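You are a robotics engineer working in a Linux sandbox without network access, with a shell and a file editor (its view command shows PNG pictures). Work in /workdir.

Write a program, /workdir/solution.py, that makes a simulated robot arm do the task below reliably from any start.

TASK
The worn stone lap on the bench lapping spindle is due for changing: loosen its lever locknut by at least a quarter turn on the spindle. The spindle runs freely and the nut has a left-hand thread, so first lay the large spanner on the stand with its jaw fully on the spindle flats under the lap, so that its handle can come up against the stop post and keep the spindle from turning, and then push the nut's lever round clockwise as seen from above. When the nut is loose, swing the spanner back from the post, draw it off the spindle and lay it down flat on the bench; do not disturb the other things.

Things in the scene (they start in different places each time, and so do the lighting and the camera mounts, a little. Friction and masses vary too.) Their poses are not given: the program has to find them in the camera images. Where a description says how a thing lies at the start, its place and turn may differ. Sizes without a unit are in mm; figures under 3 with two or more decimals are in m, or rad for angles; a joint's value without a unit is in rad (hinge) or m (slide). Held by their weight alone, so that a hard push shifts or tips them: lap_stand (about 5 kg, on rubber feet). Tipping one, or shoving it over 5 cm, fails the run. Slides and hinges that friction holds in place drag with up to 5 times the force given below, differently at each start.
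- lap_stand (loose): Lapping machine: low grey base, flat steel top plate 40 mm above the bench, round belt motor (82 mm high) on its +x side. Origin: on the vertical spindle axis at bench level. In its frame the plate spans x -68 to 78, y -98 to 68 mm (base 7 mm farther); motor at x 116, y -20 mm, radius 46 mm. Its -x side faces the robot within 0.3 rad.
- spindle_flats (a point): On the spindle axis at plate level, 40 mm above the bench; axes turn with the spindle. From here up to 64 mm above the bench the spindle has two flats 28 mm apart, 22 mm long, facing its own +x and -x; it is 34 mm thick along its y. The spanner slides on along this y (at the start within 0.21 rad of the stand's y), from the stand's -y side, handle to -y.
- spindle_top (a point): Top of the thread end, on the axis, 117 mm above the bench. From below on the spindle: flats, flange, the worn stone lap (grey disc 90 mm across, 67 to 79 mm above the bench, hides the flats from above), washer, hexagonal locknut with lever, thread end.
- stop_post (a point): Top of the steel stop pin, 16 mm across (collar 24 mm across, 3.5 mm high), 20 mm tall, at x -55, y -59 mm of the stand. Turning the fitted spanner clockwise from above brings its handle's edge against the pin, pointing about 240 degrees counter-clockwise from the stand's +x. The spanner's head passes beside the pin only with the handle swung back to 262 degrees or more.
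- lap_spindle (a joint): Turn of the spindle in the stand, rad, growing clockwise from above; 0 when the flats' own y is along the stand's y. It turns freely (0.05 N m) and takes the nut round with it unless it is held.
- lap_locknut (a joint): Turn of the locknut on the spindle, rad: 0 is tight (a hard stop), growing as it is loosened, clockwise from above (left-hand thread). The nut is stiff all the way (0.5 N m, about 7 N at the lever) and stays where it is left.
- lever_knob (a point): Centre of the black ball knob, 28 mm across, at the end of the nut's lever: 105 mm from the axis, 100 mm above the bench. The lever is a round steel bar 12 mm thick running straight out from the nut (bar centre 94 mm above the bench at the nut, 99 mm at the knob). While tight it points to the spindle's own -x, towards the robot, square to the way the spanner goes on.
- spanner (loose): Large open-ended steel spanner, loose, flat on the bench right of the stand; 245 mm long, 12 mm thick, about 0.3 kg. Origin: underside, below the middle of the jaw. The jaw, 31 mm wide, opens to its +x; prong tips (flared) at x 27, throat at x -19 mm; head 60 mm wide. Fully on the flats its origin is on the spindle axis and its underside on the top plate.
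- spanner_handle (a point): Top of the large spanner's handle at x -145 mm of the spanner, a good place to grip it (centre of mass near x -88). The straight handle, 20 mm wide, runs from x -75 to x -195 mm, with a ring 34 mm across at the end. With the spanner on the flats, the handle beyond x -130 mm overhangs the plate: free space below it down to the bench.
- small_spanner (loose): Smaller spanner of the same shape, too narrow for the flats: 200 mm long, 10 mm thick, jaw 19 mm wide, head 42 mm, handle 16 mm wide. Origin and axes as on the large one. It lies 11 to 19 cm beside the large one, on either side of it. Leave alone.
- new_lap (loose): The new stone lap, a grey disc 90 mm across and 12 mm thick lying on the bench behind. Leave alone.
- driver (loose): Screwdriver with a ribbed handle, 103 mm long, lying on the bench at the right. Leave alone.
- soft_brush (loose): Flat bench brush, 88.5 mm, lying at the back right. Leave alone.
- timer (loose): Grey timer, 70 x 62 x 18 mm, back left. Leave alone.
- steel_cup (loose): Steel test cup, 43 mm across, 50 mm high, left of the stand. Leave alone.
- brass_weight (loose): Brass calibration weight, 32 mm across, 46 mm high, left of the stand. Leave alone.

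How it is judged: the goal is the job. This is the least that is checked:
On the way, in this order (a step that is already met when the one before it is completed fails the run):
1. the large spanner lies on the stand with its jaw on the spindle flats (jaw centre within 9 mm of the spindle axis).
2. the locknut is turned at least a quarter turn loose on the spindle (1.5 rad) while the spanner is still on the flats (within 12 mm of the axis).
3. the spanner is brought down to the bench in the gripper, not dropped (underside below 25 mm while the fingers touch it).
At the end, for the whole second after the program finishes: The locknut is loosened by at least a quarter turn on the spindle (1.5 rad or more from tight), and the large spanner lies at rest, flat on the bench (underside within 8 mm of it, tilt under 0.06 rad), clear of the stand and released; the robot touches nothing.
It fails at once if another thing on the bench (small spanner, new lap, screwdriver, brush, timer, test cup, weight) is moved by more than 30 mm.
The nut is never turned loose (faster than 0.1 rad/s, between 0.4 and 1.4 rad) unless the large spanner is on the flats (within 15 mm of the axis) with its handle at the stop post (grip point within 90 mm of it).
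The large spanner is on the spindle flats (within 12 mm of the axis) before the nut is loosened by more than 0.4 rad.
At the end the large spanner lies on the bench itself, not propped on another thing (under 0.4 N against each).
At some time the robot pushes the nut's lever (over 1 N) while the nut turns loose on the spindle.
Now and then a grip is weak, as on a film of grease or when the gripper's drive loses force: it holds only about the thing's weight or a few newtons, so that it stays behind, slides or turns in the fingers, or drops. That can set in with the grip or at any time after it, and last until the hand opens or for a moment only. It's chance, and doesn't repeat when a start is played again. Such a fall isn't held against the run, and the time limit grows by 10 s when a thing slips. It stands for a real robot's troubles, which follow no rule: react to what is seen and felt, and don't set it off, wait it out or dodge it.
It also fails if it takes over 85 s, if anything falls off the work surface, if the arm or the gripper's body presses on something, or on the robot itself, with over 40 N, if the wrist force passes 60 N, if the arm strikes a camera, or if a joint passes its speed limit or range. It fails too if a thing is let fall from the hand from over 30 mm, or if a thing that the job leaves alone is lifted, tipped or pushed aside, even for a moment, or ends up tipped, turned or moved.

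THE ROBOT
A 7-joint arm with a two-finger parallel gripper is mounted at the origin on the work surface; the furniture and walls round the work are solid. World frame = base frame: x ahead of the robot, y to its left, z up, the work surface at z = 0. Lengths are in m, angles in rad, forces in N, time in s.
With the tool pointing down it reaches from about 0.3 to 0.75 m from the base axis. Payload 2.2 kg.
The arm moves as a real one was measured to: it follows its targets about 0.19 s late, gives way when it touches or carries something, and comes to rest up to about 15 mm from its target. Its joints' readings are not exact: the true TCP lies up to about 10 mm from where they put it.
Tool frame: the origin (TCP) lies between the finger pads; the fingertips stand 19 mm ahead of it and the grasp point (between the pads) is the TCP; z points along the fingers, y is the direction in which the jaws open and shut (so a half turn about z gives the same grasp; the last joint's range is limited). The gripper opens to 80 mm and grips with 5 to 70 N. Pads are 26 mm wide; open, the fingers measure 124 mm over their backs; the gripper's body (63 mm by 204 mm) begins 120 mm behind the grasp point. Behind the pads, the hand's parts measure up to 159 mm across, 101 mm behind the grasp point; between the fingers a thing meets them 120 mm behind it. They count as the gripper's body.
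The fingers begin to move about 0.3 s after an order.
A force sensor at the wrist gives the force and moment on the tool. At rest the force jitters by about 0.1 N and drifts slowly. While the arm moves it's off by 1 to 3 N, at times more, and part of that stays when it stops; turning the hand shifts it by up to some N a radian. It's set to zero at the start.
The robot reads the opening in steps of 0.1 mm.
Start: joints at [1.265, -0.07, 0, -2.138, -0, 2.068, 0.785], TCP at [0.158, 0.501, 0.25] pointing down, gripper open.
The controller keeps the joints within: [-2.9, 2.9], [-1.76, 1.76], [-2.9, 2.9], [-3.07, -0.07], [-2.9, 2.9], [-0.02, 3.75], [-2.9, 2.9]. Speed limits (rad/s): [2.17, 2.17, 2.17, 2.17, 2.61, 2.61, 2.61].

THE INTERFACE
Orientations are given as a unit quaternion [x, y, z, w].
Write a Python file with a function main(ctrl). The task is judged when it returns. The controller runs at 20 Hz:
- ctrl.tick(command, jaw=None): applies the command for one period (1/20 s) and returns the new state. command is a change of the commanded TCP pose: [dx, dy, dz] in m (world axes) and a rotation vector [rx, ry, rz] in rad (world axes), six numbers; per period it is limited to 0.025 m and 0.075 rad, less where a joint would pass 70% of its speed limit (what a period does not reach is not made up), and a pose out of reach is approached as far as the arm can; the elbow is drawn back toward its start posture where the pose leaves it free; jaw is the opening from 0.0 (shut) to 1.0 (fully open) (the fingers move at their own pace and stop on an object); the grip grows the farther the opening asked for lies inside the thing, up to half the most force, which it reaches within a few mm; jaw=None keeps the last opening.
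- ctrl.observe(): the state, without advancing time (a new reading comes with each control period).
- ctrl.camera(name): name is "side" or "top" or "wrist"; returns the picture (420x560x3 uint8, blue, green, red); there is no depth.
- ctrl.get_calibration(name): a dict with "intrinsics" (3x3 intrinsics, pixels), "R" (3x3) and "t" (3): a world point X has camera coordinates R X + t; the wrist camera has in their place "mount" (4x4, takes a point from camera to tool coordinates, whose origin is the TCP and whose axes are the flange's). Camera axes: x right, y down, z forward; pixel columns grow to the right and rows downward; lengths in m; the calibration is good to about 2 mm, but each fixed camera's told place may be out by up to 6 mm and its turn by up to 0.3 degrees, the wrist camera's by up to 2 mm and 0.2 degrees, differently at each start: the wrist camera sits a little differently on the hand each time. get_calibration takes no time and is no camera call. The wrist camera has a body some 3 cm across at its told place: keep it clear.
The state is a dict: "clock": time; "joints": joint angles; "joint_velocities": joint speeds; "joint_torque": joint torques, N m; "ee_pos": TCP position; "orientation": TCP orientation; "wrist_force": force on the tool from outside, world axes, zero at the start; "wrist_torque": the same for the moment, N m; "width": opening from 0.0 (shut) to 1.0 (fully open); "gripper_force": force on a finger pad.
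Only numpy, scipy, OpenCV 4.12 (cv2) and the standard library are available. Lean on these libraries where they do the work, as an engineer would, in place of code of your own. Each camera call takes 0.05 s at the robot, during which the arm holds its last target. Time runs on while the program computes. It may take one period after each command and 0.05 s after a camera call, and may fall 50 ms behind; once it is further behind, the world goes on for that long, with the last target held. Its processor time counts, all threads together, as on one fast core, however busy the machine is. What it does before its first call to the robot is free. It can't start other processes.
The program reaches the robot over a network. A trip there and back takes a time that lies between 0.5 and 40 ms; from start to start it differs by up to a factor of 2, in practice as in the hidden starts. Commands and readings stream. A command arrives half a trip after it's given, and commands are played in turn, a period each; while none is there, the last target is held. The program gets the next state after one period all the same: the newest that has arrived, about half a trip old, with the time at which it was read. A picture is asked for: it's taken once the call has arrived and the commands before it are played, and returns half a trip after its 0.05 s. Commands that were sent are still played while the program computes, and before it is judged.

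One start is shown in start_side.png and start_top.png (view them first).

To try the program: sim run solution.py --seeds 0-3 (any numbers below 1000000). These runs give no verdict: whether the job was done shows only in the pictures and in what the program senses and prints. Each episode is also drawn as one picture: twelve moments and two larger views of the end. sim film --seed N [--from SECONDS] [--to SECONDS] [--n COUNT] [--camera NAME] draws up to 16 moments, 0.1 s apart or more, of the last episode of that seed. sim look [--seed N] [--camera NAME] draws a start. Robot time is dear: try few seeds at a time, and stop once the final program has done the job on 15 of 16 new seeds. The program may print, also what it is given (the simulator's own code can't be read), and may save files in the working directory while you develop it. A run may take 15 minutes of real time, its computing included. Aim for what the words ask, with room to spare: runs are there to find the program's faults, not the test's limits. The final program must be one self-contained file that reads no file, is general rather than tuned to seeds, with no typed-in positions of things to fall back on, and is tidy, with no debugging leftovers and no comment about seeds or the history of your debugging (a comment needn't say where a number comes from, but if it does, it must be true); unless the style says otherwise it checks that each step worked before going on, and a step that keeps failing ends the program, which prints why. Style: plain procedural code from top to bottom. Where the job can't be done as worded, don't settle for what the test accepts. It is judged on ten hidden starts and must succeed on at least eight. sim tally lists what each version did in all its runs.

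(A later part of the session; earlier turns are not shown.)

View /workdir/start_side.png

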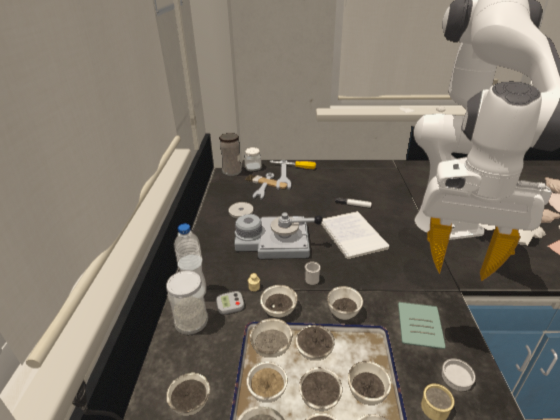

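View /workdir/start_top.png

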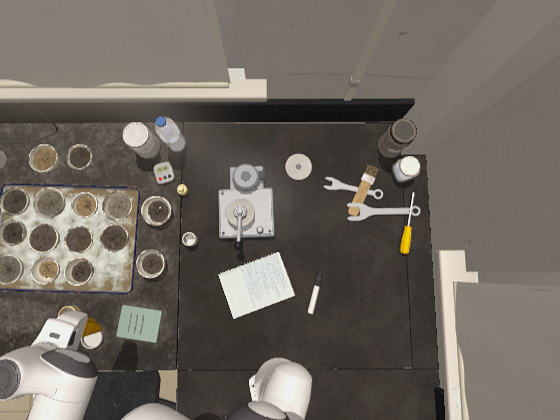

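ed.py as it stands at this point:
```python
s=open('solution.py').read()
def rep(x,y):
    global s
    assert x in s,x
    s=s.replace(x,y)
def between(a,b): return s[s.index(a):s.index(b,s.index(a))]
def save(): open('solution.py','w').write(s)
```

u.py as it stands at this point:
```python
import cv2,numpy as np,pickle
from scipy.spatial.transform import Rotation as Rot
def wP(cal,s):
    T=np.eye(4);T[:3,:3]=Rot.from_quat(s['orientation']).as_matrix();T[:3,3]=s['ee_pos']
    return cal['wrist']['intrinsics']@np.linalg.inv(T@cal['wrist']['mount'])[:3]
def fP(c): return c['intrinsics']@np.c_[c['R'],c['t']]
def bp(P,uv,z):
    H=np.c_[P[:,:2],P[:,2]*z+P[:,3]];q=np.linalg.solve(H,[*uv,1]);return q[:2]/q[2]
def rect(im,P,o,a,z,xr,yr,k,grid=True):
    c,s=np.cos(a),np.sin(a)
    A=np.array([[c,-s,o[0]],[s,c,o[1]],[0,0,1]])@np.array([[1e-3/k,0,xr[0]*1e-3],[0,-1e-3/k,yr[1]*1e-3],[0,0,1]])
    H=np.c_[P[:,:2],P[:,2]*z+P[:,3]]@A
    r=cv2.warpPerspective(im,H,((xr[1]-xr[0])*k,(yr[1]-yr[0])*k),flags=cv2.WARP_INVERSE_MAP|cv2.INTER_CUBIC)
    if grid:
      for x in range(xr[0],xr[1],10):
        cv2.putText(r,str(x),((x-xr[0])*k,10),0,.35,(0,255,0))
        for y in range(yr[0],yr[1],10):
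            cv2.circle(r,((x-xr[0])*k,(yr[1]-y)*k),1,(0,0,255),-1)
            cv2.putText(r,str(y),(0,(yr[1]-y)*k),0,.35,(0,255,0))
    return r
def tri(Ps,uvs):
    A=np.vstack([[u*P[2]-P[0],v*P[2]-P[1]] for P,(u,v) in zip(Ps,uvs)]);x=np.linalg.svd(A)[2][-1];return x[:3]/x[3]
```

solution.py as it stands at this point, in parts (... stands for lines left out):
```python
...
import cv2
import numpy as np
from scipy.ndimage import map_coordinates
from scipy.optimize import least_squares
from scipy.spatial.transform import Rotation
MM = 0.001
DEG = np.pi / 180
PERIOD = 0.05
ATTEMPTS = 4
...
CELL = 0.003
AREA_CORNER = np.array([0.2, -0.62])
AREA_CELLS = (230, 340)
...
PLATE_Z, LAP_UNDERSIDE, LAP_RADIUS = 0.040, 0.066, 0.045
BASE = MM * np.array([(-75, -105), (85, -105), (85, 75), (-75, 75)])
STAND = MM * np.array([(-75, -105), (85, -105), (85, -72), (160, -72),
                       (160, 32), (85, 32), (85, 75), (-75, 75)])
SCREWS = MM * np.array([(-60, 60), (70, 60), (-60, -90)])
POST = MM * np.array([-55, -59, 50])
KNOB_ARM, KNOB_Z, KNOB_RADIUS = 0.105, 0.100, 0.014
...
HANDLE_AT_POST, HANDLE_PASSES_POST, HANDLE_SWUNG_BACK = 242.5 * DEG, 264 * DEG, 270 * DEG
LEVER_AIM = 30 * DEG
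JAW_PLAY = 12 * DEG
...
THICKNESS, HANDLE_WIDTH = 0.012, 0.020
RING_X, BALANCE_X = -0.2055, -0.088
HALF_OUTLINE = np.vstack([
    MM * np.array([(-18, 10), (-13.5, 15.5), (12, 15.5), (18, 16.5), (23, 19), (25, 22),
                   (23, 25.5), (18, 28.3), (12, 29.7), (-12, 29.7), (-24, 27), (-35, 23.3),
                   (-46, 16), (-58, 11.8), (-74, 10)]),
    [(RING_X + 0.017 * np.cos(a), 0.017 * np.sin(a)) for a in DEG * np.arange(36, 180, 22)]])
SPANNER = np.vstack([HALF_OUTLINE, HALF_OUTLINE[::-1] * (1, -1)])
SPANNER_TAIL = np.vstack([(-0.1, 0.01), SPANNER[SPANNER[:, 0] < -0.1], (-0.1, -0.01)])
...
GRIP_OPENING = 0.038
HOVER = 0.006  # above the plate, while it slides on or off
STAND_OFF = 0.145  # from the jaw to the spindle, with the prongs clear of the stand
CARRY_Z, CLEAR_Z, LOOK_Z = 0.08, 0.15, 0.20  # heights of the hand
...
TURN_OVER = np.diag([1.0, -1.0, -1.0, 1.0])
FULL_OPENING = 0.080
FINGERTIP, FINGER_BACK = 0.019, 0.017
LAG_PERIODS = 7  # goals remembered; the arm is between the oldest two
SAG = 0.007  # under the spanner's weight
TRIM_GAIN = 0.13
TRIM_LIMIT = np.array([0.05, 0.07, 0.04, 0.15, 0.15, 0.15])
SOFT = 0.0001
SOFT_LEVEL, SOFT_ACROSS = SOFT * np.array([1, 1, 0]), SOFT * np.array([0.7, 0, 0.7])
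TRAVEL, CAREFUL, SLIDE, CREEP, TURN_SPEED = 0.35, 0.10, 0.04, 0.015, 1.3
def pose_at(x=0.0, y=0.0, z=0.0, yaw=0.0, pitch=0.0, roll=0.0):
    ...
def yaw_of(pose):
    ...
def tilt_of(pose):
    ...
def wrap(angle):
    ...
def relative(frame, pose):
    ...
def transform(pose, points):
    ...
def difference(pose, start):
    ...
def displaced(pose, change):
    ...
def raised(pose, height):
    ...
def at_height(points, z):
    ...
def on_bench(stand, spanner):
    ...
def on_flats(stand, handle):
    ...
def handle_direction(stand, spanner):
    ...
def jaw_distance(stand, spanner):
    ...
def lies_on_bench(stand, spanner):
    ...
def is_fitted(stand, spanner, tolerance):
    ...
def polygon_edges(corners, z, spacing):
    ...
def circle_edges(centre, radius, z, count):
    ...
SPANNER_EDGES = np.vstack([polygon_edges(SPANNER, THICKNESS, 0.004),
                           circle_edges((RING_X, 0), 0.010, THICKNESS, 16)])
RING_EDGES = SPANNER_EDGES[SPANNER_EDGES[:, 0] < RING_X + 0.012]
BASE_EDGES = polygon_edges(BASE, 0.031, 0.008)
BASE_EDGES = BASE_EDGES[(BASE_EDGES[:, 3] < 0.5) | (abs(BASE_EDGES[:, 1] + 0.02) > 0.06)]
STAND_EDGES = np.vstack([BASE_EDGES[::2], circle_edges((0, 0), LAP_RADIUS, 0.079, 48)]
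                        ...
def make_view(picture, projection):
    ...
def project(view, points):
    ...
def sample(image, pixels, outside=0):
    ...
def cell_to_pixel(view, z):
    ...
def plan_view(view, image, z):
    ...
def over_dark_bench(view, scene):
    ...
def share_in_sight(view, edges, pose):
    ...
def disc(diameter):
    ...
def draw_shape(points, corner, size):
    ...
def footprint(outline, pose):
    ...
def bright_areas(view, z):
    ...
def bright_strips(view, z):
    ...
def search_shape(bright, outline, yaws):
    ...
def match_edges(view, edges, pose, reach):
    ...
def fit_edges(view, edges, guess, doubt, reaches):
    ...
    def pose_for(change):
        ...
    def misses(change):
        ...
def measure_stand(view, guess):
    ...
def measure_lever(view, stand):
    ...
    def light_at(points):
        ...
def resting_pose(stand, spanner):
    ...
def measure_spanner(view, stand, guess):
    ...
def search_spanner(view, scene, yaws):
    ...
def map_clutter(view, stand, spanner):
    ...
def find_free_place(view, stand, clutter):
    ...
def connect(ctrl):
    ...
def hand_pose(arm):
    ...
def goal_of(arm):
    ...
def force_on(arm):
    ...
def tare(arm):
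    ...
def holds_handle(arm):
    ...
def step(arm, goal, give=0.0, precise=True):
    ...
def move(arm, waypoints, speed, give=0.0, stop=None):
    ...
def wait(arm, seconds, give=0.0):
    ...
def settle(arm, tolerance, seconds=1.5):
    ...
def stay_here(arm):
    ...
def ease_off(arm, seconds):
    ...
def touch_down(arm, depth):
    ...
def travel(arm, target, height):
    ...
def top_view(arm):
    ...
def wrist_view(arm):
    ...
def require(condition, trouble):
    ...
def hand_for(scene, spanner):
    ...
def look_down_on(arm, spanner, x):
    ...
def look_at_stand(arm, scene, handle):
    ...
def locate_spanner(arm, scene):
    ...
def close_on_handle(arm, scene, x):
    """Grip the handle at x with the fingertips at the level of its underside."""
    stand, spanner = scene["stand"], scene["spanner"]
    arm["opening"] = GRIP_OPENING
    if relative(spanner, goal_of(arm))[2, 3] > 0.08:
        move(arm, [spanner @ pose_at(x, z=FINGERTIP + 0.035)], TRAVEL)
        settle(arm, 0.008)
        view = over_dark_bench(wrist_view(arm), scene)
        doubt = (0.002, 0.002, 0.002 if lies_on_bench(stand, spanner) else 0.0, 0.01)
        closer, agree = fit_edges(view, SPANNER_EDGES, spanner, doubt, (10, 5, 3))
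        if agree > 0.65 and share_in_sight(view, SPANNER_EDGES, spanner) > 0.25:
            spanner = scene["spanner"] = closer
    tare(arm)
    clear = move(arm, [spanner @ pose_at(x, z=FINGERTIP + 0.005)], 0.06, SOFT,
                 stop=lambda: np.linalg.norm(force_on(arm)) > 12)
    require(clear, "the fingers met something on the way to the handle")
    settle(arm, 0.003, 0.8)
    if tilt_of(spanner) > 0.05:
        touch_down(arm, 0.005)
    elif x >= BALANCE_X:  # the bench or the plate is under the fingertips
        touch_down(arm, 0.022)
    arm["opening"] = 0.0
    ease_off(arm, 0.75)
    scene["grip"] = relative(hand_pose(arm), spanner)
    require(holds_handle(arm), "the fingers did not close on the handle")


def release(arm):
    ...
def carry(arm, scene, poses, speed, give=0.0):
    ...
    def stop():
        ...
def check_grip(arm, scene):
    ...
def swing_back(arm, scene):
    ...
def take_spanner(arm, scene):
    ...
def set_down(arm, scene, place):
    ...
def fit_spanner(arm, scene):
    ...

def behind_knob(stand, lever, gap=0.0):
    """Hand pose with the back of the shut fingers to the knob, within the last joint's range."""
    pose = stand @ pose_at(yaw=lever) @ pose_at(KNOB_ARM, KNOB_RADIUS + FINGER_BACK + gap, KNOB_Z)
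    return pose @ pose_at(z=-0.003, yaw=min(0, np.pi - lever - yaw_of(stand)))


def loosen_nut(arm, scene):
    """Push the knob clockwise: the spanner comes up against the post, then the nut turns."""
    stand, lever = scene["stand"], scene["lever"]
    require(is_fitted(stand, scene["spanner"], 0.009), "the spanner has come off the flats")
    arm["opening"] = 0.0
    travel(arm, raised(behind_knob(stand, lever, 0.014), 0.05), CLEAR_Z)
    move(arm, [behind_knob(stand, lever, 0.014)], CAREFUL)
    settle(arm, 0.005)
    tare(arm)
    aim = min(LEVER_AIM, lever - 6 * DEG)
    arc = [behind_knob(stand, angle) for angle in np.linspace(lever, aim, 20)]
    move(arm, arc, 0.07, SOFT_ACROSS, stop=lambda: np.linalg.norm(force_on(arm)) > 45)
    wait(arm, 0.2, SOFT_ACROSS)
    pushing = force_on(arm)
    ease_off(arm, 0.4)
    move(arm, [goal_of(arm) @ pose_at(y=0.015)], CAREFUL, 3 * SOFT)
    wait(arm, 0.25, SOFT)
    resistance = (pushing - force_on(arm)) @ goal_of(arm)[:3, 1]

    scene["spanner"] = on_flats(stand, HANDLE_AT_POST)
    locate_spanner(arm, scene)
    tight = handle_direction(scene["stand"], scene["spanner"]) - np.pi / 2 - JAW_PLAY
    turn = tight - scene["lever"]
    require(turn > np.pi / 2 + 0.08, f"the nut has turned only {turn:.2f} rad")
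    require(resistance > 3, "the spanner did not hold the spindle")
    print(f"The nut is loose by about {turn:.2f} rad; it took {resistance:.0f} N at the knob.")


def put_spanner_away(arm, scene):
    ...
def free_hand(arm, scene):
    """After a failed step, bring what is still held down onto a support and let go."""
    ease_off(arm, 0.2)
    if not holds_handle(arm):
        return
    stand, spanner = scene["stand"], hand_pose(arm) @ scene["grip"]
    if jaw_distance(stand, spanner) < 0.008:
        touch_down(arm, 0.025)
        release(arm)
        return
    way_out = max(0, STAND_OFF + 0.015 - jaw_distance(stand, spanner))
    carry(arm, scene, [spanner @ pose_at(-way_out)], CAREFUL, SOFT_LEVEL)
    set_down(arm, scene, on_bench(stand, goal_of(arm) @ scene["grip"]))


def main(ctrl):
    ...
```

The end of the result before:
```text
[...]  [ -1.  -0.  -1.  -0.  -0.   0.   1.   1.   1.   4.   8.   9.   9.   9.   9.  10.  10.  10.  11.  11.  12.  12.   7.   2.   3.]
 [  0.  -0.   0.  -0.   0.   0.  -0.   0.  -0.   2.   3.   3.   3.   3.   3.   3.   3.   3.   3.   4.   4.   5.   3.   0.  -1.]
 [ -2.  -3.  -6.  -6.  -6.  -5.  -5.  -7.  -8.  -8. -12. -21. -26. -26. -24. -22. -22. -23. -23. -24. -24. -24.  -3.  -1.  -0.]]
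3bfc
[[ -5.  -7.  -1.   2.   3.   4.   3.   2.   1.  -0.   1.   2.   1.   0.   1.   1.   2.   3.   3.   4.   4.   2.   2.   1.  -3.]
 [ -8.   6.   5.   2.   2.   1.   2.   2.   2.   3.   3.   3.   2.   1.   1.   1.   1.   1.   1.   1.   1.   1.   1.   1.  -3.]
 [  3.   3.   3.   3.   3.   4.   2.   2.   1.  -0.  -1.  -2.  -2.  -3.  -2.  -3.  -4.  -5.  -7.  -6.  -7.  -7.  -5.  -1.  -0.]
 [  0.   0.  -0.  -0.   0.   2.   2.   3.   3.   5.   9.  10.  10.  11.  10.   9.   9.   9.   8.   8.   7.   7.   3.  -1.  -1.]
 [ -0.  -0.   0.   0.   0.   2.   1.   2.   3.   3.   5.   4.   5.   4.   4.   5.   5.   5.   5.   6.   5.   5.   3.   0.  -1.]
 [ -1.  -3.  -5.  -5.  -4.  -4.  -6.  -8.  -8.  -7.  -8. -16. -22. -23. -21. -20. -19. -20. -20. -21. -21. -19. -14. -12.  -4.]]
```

```bash
cd /workdir; python3 - <<'E'
from ed import *
rep(between("    pose = stand @ pose_at(yaw=lever)","\n\ndef loosen_nut"),'''    knob = stand @ pose_at(yaw=lever) @ pose_at(KNOB_ARM, z=KNOB_Z - 0.003)
    held_back = min(0, np.pi - lever - yaw_of(stand))
    return knob @ pose_at(yaw=held_back) @ pose_at(y=KNOB_RADIUS + FINGER_BACK + gap)
''')
save()
E
cat > inj.py <<'E'
_I={'n':0,'done':False};_step2=step;_ts=take_spanner;_main2=main
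def take_spanner(arm,sc): _I['sc']=sc;_ts(arm,sc)
def step(arm,goal,*a,**k):
    sc=_I.get('sc');o=arm['opening']
    if sc and sc['grip'] is not None and not _I['done'] and holds_handle(arm) and o==0 and hand_pose(arm)[2,3]<.1:
        d=jaw_distance(sc['stand'],hand_pose(arm)@sc['grip']);ph,x=_I['plan']
        if (ph==0 and d<x) or (ph==1 and sc['lever'] is not None and sc['lever']<1 and d>x): _I.update(done=True,n=6);print('INJECT',_now())
    if _I['n']: _I['n']-=1;arm['opening']=.022
    _step2(arm,goal,*a,**k);arm['opening']=o
def main(ctrl):
    _I['plan']=PLAN.get(_h.md5(np.array(ctrl.get_calibration('top')['t']).tobytes()).hexdigest()[:4],PLAN['x']);_main2(ctrl)
E
(cat solution.py devtail.py inj.py; echo "PLAN={'c990':(0,.09),'3bfc':(1,.035),'x':(0,.04)}") > devi.py; sim run devi.py --seeds 5-7
```

```text
seed 5: ran (69.13 s, 0.42 s of it while the program computed)
  peaks (forces smoothed over 0.04 s; joint_speed as a share of its limit): {'wrist_N': 12.38, 'joint_speed': 0.5}
  printed:
    log c990
    5.5 loc [  59.1 -359.4   -0.6   87.9    0.     0. ] 1.0 stand [576.6 100.6   2.5  -8.6] lever 190.0
    11.8 grip [ 88.7   1.3 -21.5] [ 88.6  -0.3 -21.2  -0.1  -0.3   0.2] 0.93 35.0
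    13.8 grip [ 88.6  -0.3 -21.2] [ 88.8  -0.2 -21.4   0.   -0.1   0.2] 0.94 35.0
    INJECT 14.8583
    fit_spanner, 15.7 s: the spanner slipped out of the fingers.
    21.2 loc [ 14.7 -75.5  46.2 100.4 -12.2   0. ] 1.0 stand [576.4 100.8   2.5  -8.8] lever 189.9
    29.4 grip [ 88.5   3.6 -21.1] [ 88.2  -0.7 -21.7  -0.4  -0.1   0.3] 0.95 34.9
    31.0 grip [ 88.2  -0.7 -21.7] [ 88.2  -0.7 -21.6  -0.4  -0.1   0.3] 0.94 34.9
    38.4 loc [-1.5  0.3 40.  99.6  0.   0. ] 1.0 stand [576.4 100.6   2.6  -8.7] lever 189.8
    50.1 loc [ 1.6  1.1 40.  62.5  0.   0. ] 1.0 stand [577.3  99.2   3.2  -8.7] lever 29.9
    The nut is loose by about 1.93 rad; it took 9 N at the knob.
    62.5 grip [ 88.6  -1.  -21. ] [ 88.3   0.1 -20.7   0.2  -0.3   0.2] 0.95 35.0
    67.6 loc [ -10.3 -183.    -2.6   78.2    0.     0. ] 1.0 stand [577.3  99.2   3.2  -8.7] lever 29.9
    Done: the nut is loose and the spanner lies on the bench.
seed 6: ran (68.91 s, 0.65 s of it while the program computed)
  peaks (forces smoothed over 0.04 s; joint_speed as a share of its limit): {'wrist_N': 12.1, 'joint_speed': 0.47}
  printed:
    log cda9
    5.0 loc [-108.3 -198.9   -2.2   98.9    0.     0. ] 1.0 stand [543.1  81.1   5.1  -5.7] lever 168.1
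    12.0 grip [ 87.9   0.3 -18.5] [ 88.2  -0.7 -17.9  -0.2  -0.4   0.3] 1.0 35.0
    13.6 grip [ 88.2  -0.7 -17.9] [ 88.2  -0.6 -18.   -0.2  -0.4   0.3] 1.0 35.0
    INJECT 15.8667
    fit_spanner, 16.7 s: the spanner slipped out of the fingers.
    21.6 loc [  4.2 -20.3  50.5  93.1  -7.7   0. ] 0.95 stand [543.1  80.9   5.2  -5.9] lever 168.2
    29.7 grip [ 88.6   2.2 -21.9] [ 89.7   1.1 -22.8   0.9   0.7   0.2] 1.0 34.8
    31.1 grip [ 89.7   1.1 -22.8] [ 89.6   1.2 -23.1   0.9   0.7   0.2] 1.0 34.8
    38.6 loc [ 0.5  0.9 40.  83.4  0.   0. ] 1.0 stand [542.7  80.7   5.5  -5.8] lever 168.3
    49.4 loc [ 0.6  1.6 40.  62.9  0.   0. ] 1.0 stand [542.5  80.7   5.9  -5.7] lever 30.4
    The nut is loose by about 1.93 rad; it took 8 N at the knob.
    61.9 grip [ 88.4  -2.  -18.1] [ 87.8  -0.6 -18.4  -0.2  -0.2   0.3] 1.0 35.0
    67.4 loc [ -38.9 -195.5   -2.8   95.6    0.     0. ] 1.0 stand [542.5  80.7   5.9  -5.7] lever 30.4
    Done: the nut is loose and the spanner lies on the bench.
seed 7: ran (60.31 s, 0.23 s of it while the program computed)
  peaks (forces smoothed over 0.04 s; joint_speed as a share of its limit): {'wrist_N': 11.97, 'joint_speed': 0.45}
  printed:
    log 3bfc
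    5.3 loc [  80.2 -453.9   -1.4   97.4    0.     0. ] 1.0 stand [501.  213.8   5.  -10.5] lever 184.0
    fit_spanner, 10.9 s: the spanner slipped out of the fingers.
    13.0 loc [  83.8 -455.1   -2.1   97.4    0.     0. ] 1.0 stand [501.  213.8   5.  -10.5] lever 184.0
    19.3 grip [ 88.5   1.7 -19.8] [ 89.2   1.  -21.3   0.1   0.4   0.3] 0.89 35.0
    21.5 grip [ 89.2   1.  -21.3] [ 89.2   1.  -21.2   0.1   0.4   0.3] 0.92 35.0
    29.0 loc [ 1.9  2.2 40.  94.3  0.   0. ] 1.0 stand [500.9 213.9   5.5 -10.5] lever 183.8
    40.8 loc [ 0.   0.  39.9 62.4  0.   0. ] 0.82 stand [500.9 213.9   5.5 -10.4] lever 31.3
    The nut is loose by about 1.90 rad; it took 8 N at the knob.
    INJECT 49.9667
    53.6 grip [ 89.   -0.4 -17.8] [ 86.8   1.4 -18.7   0.5  -0.7  -0.3] 0.96 35.0
    58.8 loc [  39.9 -196.2   -4.    80.1    0.     0. ] 1.0 stand [500.9 213.9   5.5 -10.4] lever 31.3
    Done: the nut is loose and the spanner lies on the bench.
seed 5 drawn, picture: /workdir/pics/film_14_5.png
seed 6 drawn, picture: /workdir/pics/film_14_6.png
seed 7 drawn, picture: /workdir/pics/film_14_7.png
3 run
```

```bash
cd /workdir; python3 -c "
from u import *
np.set_printoptions(precision=1,suppress=True)
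L=pickle.load(open('d/3bfc.pkl','rb'))
for s,g,h,tr,ta in L['log']:
  if 9.9<s['clock']<11 or 17.5<s['clock']<18.8: print(round(s['clock'],2),round(s['width']*80,1),round(s['gripper_force'],1),round(h[2,3]*1e3,1),s['wrist_force'][2].round(1),end=' | ')
"; rm pics/look_*; for s in $(seq 100 135); do sim look --seed $s --camera top; done | awk '{print $2}' > looks.txt
cat > t6.py <<'E'
from u import *;from solution import *
cal=pickle.load(open('d/ex1.pkl','rb'))['cal'];o=[]
for i,f in enumerate(open('looks.txt').read().split()):
    im=cv2.imread(f);v=make_view(im,fP(cal['top']))
    st,a=search_shape(bright_areas(v,.04),STAND,np.arange(-.5,.51,.05));sp,b=search_shape(bright_areas(v,.012),SPANNER,DEG*np.arange(0,360,3));cl=map_clutter(v,st,sp);pl=find_free_place(v,st,cl)
    im=im.copy()
    for sh,p,z,c in ((STAND,st,.04,(0,0,255)),(SPANNER,sp,.012,(0,0,255)),(SPANNER,pl,.012,(0,255,0))):cv2.polylines(im,[np.int32(project(v,transform(p,at_height(sh,z))).round())],True,c,1)
    im=im[100:340,140:460].copy();cv2.putText(im,f'{100+i} {a:.2f} {b:.2f}',(5,232),0,.5,(0,255,255));o.append(im)
cv2.imwrite('z.png',np.vstack([np.hstack(o[i:i+6]) for i in range(0,36,6)]))
E
python3 t6.py
```

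View /workdir/z.png

```text
9.93 37.9 0.7 24.2 1.5 | 9.97 35.3 0.1 24.4 0.2 | 10.03 31.1 0.0 24.6 0.1 | 10.07 26.4 0.0 24.8 0.1 | 10.12 21.6 0.0 24.8 0.2 | 10.18 17.5 35.0 24.8 -2.3 | 10.22 17.5 35.0 24.7 0.8 | 10.28 17.5 35.0 24.7 0.4 | 10.32 17.5 35.0 24.7 1.6 | 10.38 18.1 11.3 24.7 0.6 | 10.43 18.5 8.8 24.7 0.8 | 10.47 18.5 8.6 24.6 0.7 | 10.53 18.6 8.5 24.6 0.6 | 10.57 18.5 8.5 24.8 -0.6 | 10.62 18.5 8.5 24.9 -1.0 | 10.68 18.5 8.5 25.5 -1.1 | 10.72 18.4 8.5 26.8 -1.3 | 10.78 17.9 8.5 29.1 -1.2 | 10.82 17.4 8.5 32.2 -1.0 | 10.88 12.7 0.4 36.2 -0.3 | 10.93 4.6 0.0 41.3 -0.7 | 10.97 1.6 0.0 47.1 -0.7 | 17.52 37.9 1.7 23.6 3.1 | 17.57 35.3 1.2 23.7 1.8 | 17.62 31.1 0.1 24.2 0.4 | 17.67 26.4 0.0 24.6 0.2 | 17.72 21.6 1.4 24.8 0.7 | 17.77 16.9 31.0 24.8 -1.2 | 17.82 16.2 35.0 24.8 -0.9 | 17.87 16.2 35.0 24.8 -0.9 | 17.92 16.2 35.0 24.8 -0.8 | 17.97 16.2 35.0 24.8 -0.8 | 18.02 16.2 35.0 24.8 -0.7 | 18.07 16.2 35.0 24.8 -0.8 | 18.12 16.2 35.0 24.8 -0.7 | 18.17 16.2 35.0 24.8 -0.7 | 18.22 16.2 35.0 24.8 -1.9 | 18.27 16.2 35.0 25.0 -3.2 | 18.32 16.2 35.0 25.4 -3.7 | 18.37 16.2 35.0 26.5 -3.8 | 18.42 16.2 35.0 28.6 -3.8 | 18.47 16.2 35.0 31.7 -3.7 | 18.52 16.2 35.0 35.7 -3.6 | 18.57 16.2 35.0 40.7 -3.6 | 18.62 16.2 35.0 46.4 -3.7 | 18.67 16.2 35.0 52.5 -3.6 | 18.72 16.2 35.0 58.3 -2.7 | 18.77 16.2 35.0 63.7 -2.7 |
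```

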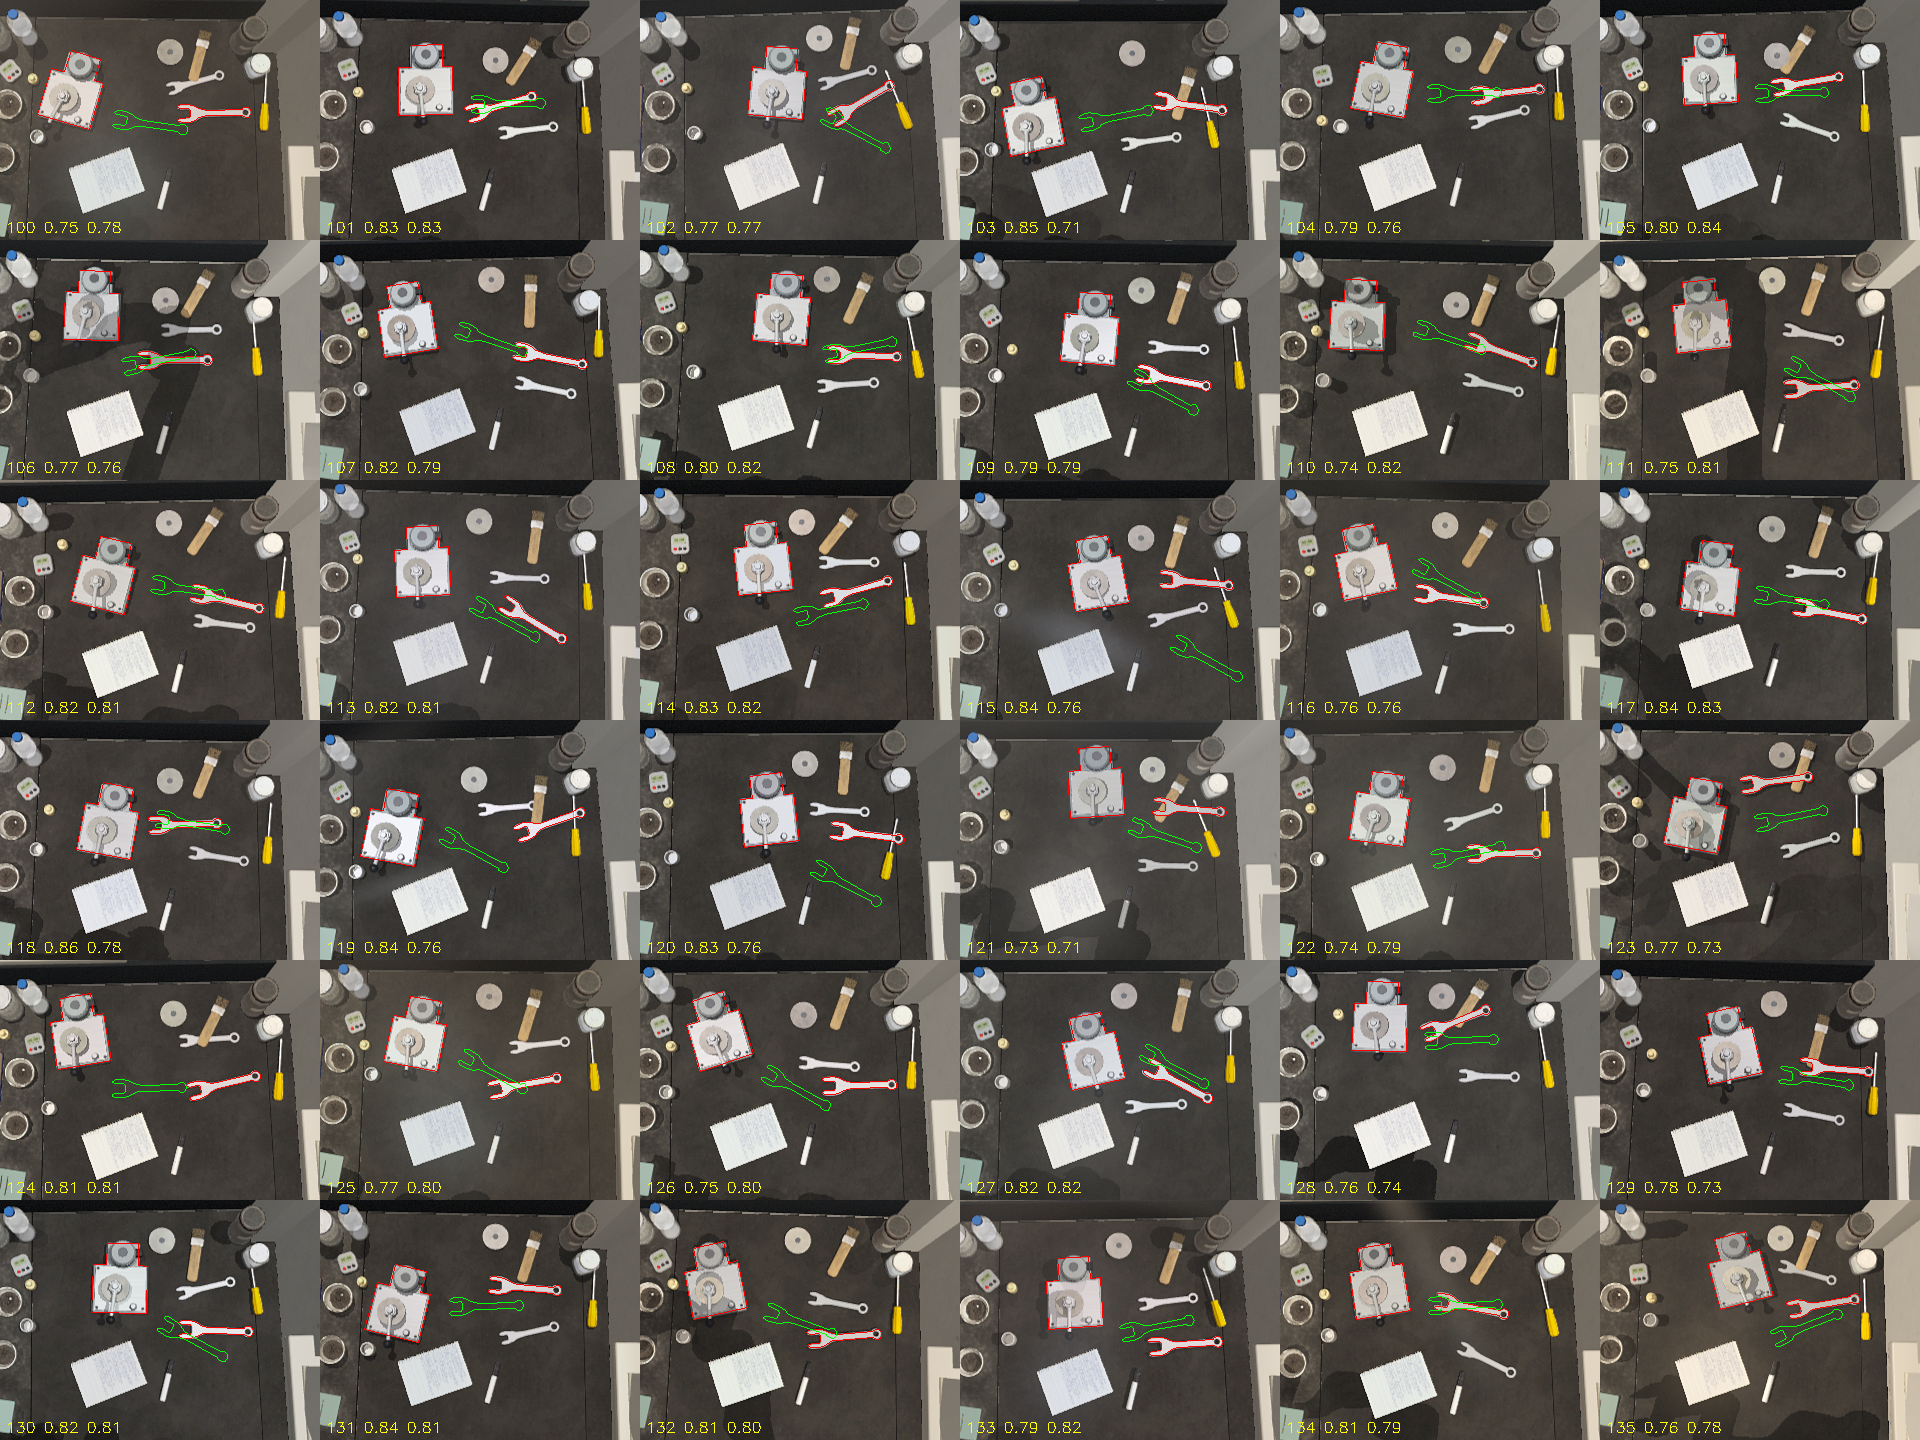

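```bash
cd /workdir; cat > t7.py <<'E'
from u import *;from solution import *
cal=pickle.load(open('d/ex1.pkl','rb'))['cal'];o=[]
for i,f in enumerate(open('looks.txt').read().split()):
    v=make_view(cv2.imread(f),fP(cal['top']));r=[];Y=DEG*np.arange(0,360,3)
    A,B=bright_areas(v,.012),bright_strips(v,.012);ref,_=search_shape(A,SPANNER,Y)
    for m in (A,B,(A+B)/2):
        sp,b=search_shape(m,SPANNER,Y);m=m.copy();m[cv2.dilate(footprint(SPANNER,sp),disc(.02))>0]=-1
        r+=[b,b-search_shape(m,SPANNER,Y)[1],np.linalg.norm(sp[:2,3]-ref[:2,3])]
    o.append(r)
print(np.min(o,0).round(3),np.max(o,0).round(3))
E
python3 t7.py
python3 - <<'E'
from ed import *
rep('''    require(holds_handle(arm), "the fingers did not close on the handle")''','''    if not holds_handle(arm):
        release(arm)
        raise RuntimeError("the fingers did not close on the handle")''')
rep('''    ease_off(arm, 0.2)
    if not holds_handle(arm):
        return
''','''    wait(arm, 0.3, 3 * SOFT)
    if not holds_handle(arm):
        return
    ease_off(arm, 0.1)
''')
save()
E
cat solution.py devtail.py > dev.py; for s in 128 102; do sim run dev.py --seeds $s; done; sim tally
```

```text
[0.705 0.14  0.    0.565 0.006 0.    0.626 0.05  0.   ] [0.841 0.312 0.    0.715 0.168 0.255 0.763 0.234 0.004]
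seed 128: ran (51.67 s, 0.4 s of it while the program computed)
  peaks (forces smoothed over 0.04 s; joint_speed as a share of its limit): {'wrist_N': 11.99, 'joint_speed': 0.48}
  printed:
    log 1cc7
    4.9 loc [   4.3 -179.8   -0.5  112.5    0.     0. ] 1.0 stand [654.4 114.    4.3  -5. ] lever 189.6
    11.0 grip [ 88.1   0.3 -20.1] [ 88.3  -0.8 -19.7  -0.1  -0.2   0.1] 0.94 35.0
    12.5 grip [ 88.3  -0.8 -19.7] [ 88.1  -0.7 -21.5  -0.    0.1   0.1] 0.83 35.0
    20.1 loc [-1.4  0.4 40.  99.4  0.   0. ] 1.0 stand [654.4 113.8   4.4  -5.1] lever 189.3
    32.0 loc [ 0.6  0.9 40.  62.6  0.   0. ] 1.0 stand [655.2 112.7   4.6  -4.9] lever 30.0
    The nut is loose by about 1.93 rad; it took 9 N at the knob.
    44.6 grip [ 88.7  -2.3 -20.3] [ 88.8  -0.5 -20.3   0.1  -0.1   0.2] 0.86 35.0
    50.2 loc [ -35.9 -190.    -2.4   94.9    0.     0. ] 1.0 stand [655.2 112.7   4.6  -4.9] lever 30.0
    Done: the nut is loose and the spanner lies on the bench.
seed 128 drawn, picture: /workdir/pics/film_15_128.png
1 run
seed 102: ran (52.66 s, 0.37 s of it while the program computed)
  peaks (forces smoothed over 0.04 s; joint_speed as a share of its limit): {'wrist_N': 11.05, 'joint_speed': 0.49}
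  printed:
    log b70d
    5.2 loc [ -46.4 -221.5   -3.   124.4    0.     0. ] 0.78 stand [571.2  20.5   2.9  -8.2] lever 175.7
    11.4 grip [ 89.3   0.8 -22.2] [ 89.6   0.3 -23.    0.    0.1   0.1] 0.84 35.0
    13.1 grip [ 89.6   0.3 -23. ] [ 89.6   0.4 -22.9   0.    0.2   0.1] 0.86 35.0
    20.4 loc [-1.   2.1 40.  85.4  0.   0. ] 0.98 stand [571.1  19.7   3.   -8.2] lever 175.4
    32.7 loc [ 1.1  0.5 40.  62.4  0.   0. ] 0.9 stand [571.5  19.4   2.6  -8. ] lever 34.4
    The nut is loose by about 1.85 rad; it took 9 N at the knob.
    45.4 grip [ 89.   -2.9 -21.6] [ 87.1  -0.8 -22.   -0.8  -0.2  -0.1] 0.85 35.0
    51.1 loc [ -50.8 -191.3   -4.1   67.6    0.     0. ] 0.78 stand [571.5  19.4   2.6  -8. ] lever 34.4
    Done: the nut is loose and the spanner lies on the bench.
seed 102 drawn, picture: /workdir/pics/film_16_102.png
1 run
version 1, ex1.py: 1 runs, on seeds 5; peak wrist force 1 N, highest fall 0 mm, largest shift of a thing to be left alone 0 mm
version 2, dev.py: 1 runs, on seeds 5; peak wrist force 16 N, highest fall 0 mm, largest shift of a thing to be left alone 0 mm
version 3, dev.py: 3 runs, on seeds 0-2; peak wrist force 7 N, highest fall 0 mm, largest shift of a thing to be left alone 0 mm
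version 4, dev.py: 2 runs, on seeds 0-1; peak wrist force 14 N, highest fall 0 mm, largest shift of a thing to be left alone 0 mm
version 5, dev.py: 4 runs, on seeds 2-4,7; peak wrist force 12 N, highest fall 0 mm, largest shift of a thing to be left alone 0 mm
version 6, devi.py: 3 runs, on seeds 5-7; peak wrist force 12 N, highest fall 2 mm, largest shift of a thing to be left alone 0 mm
version 7, dev.py: 2 runs, on seeds 102,128; peak wrist force 12 N, highest fall 0 mm, largest shift of a thing to be left alone 0 mm
The program as it stands hasn't run.
```

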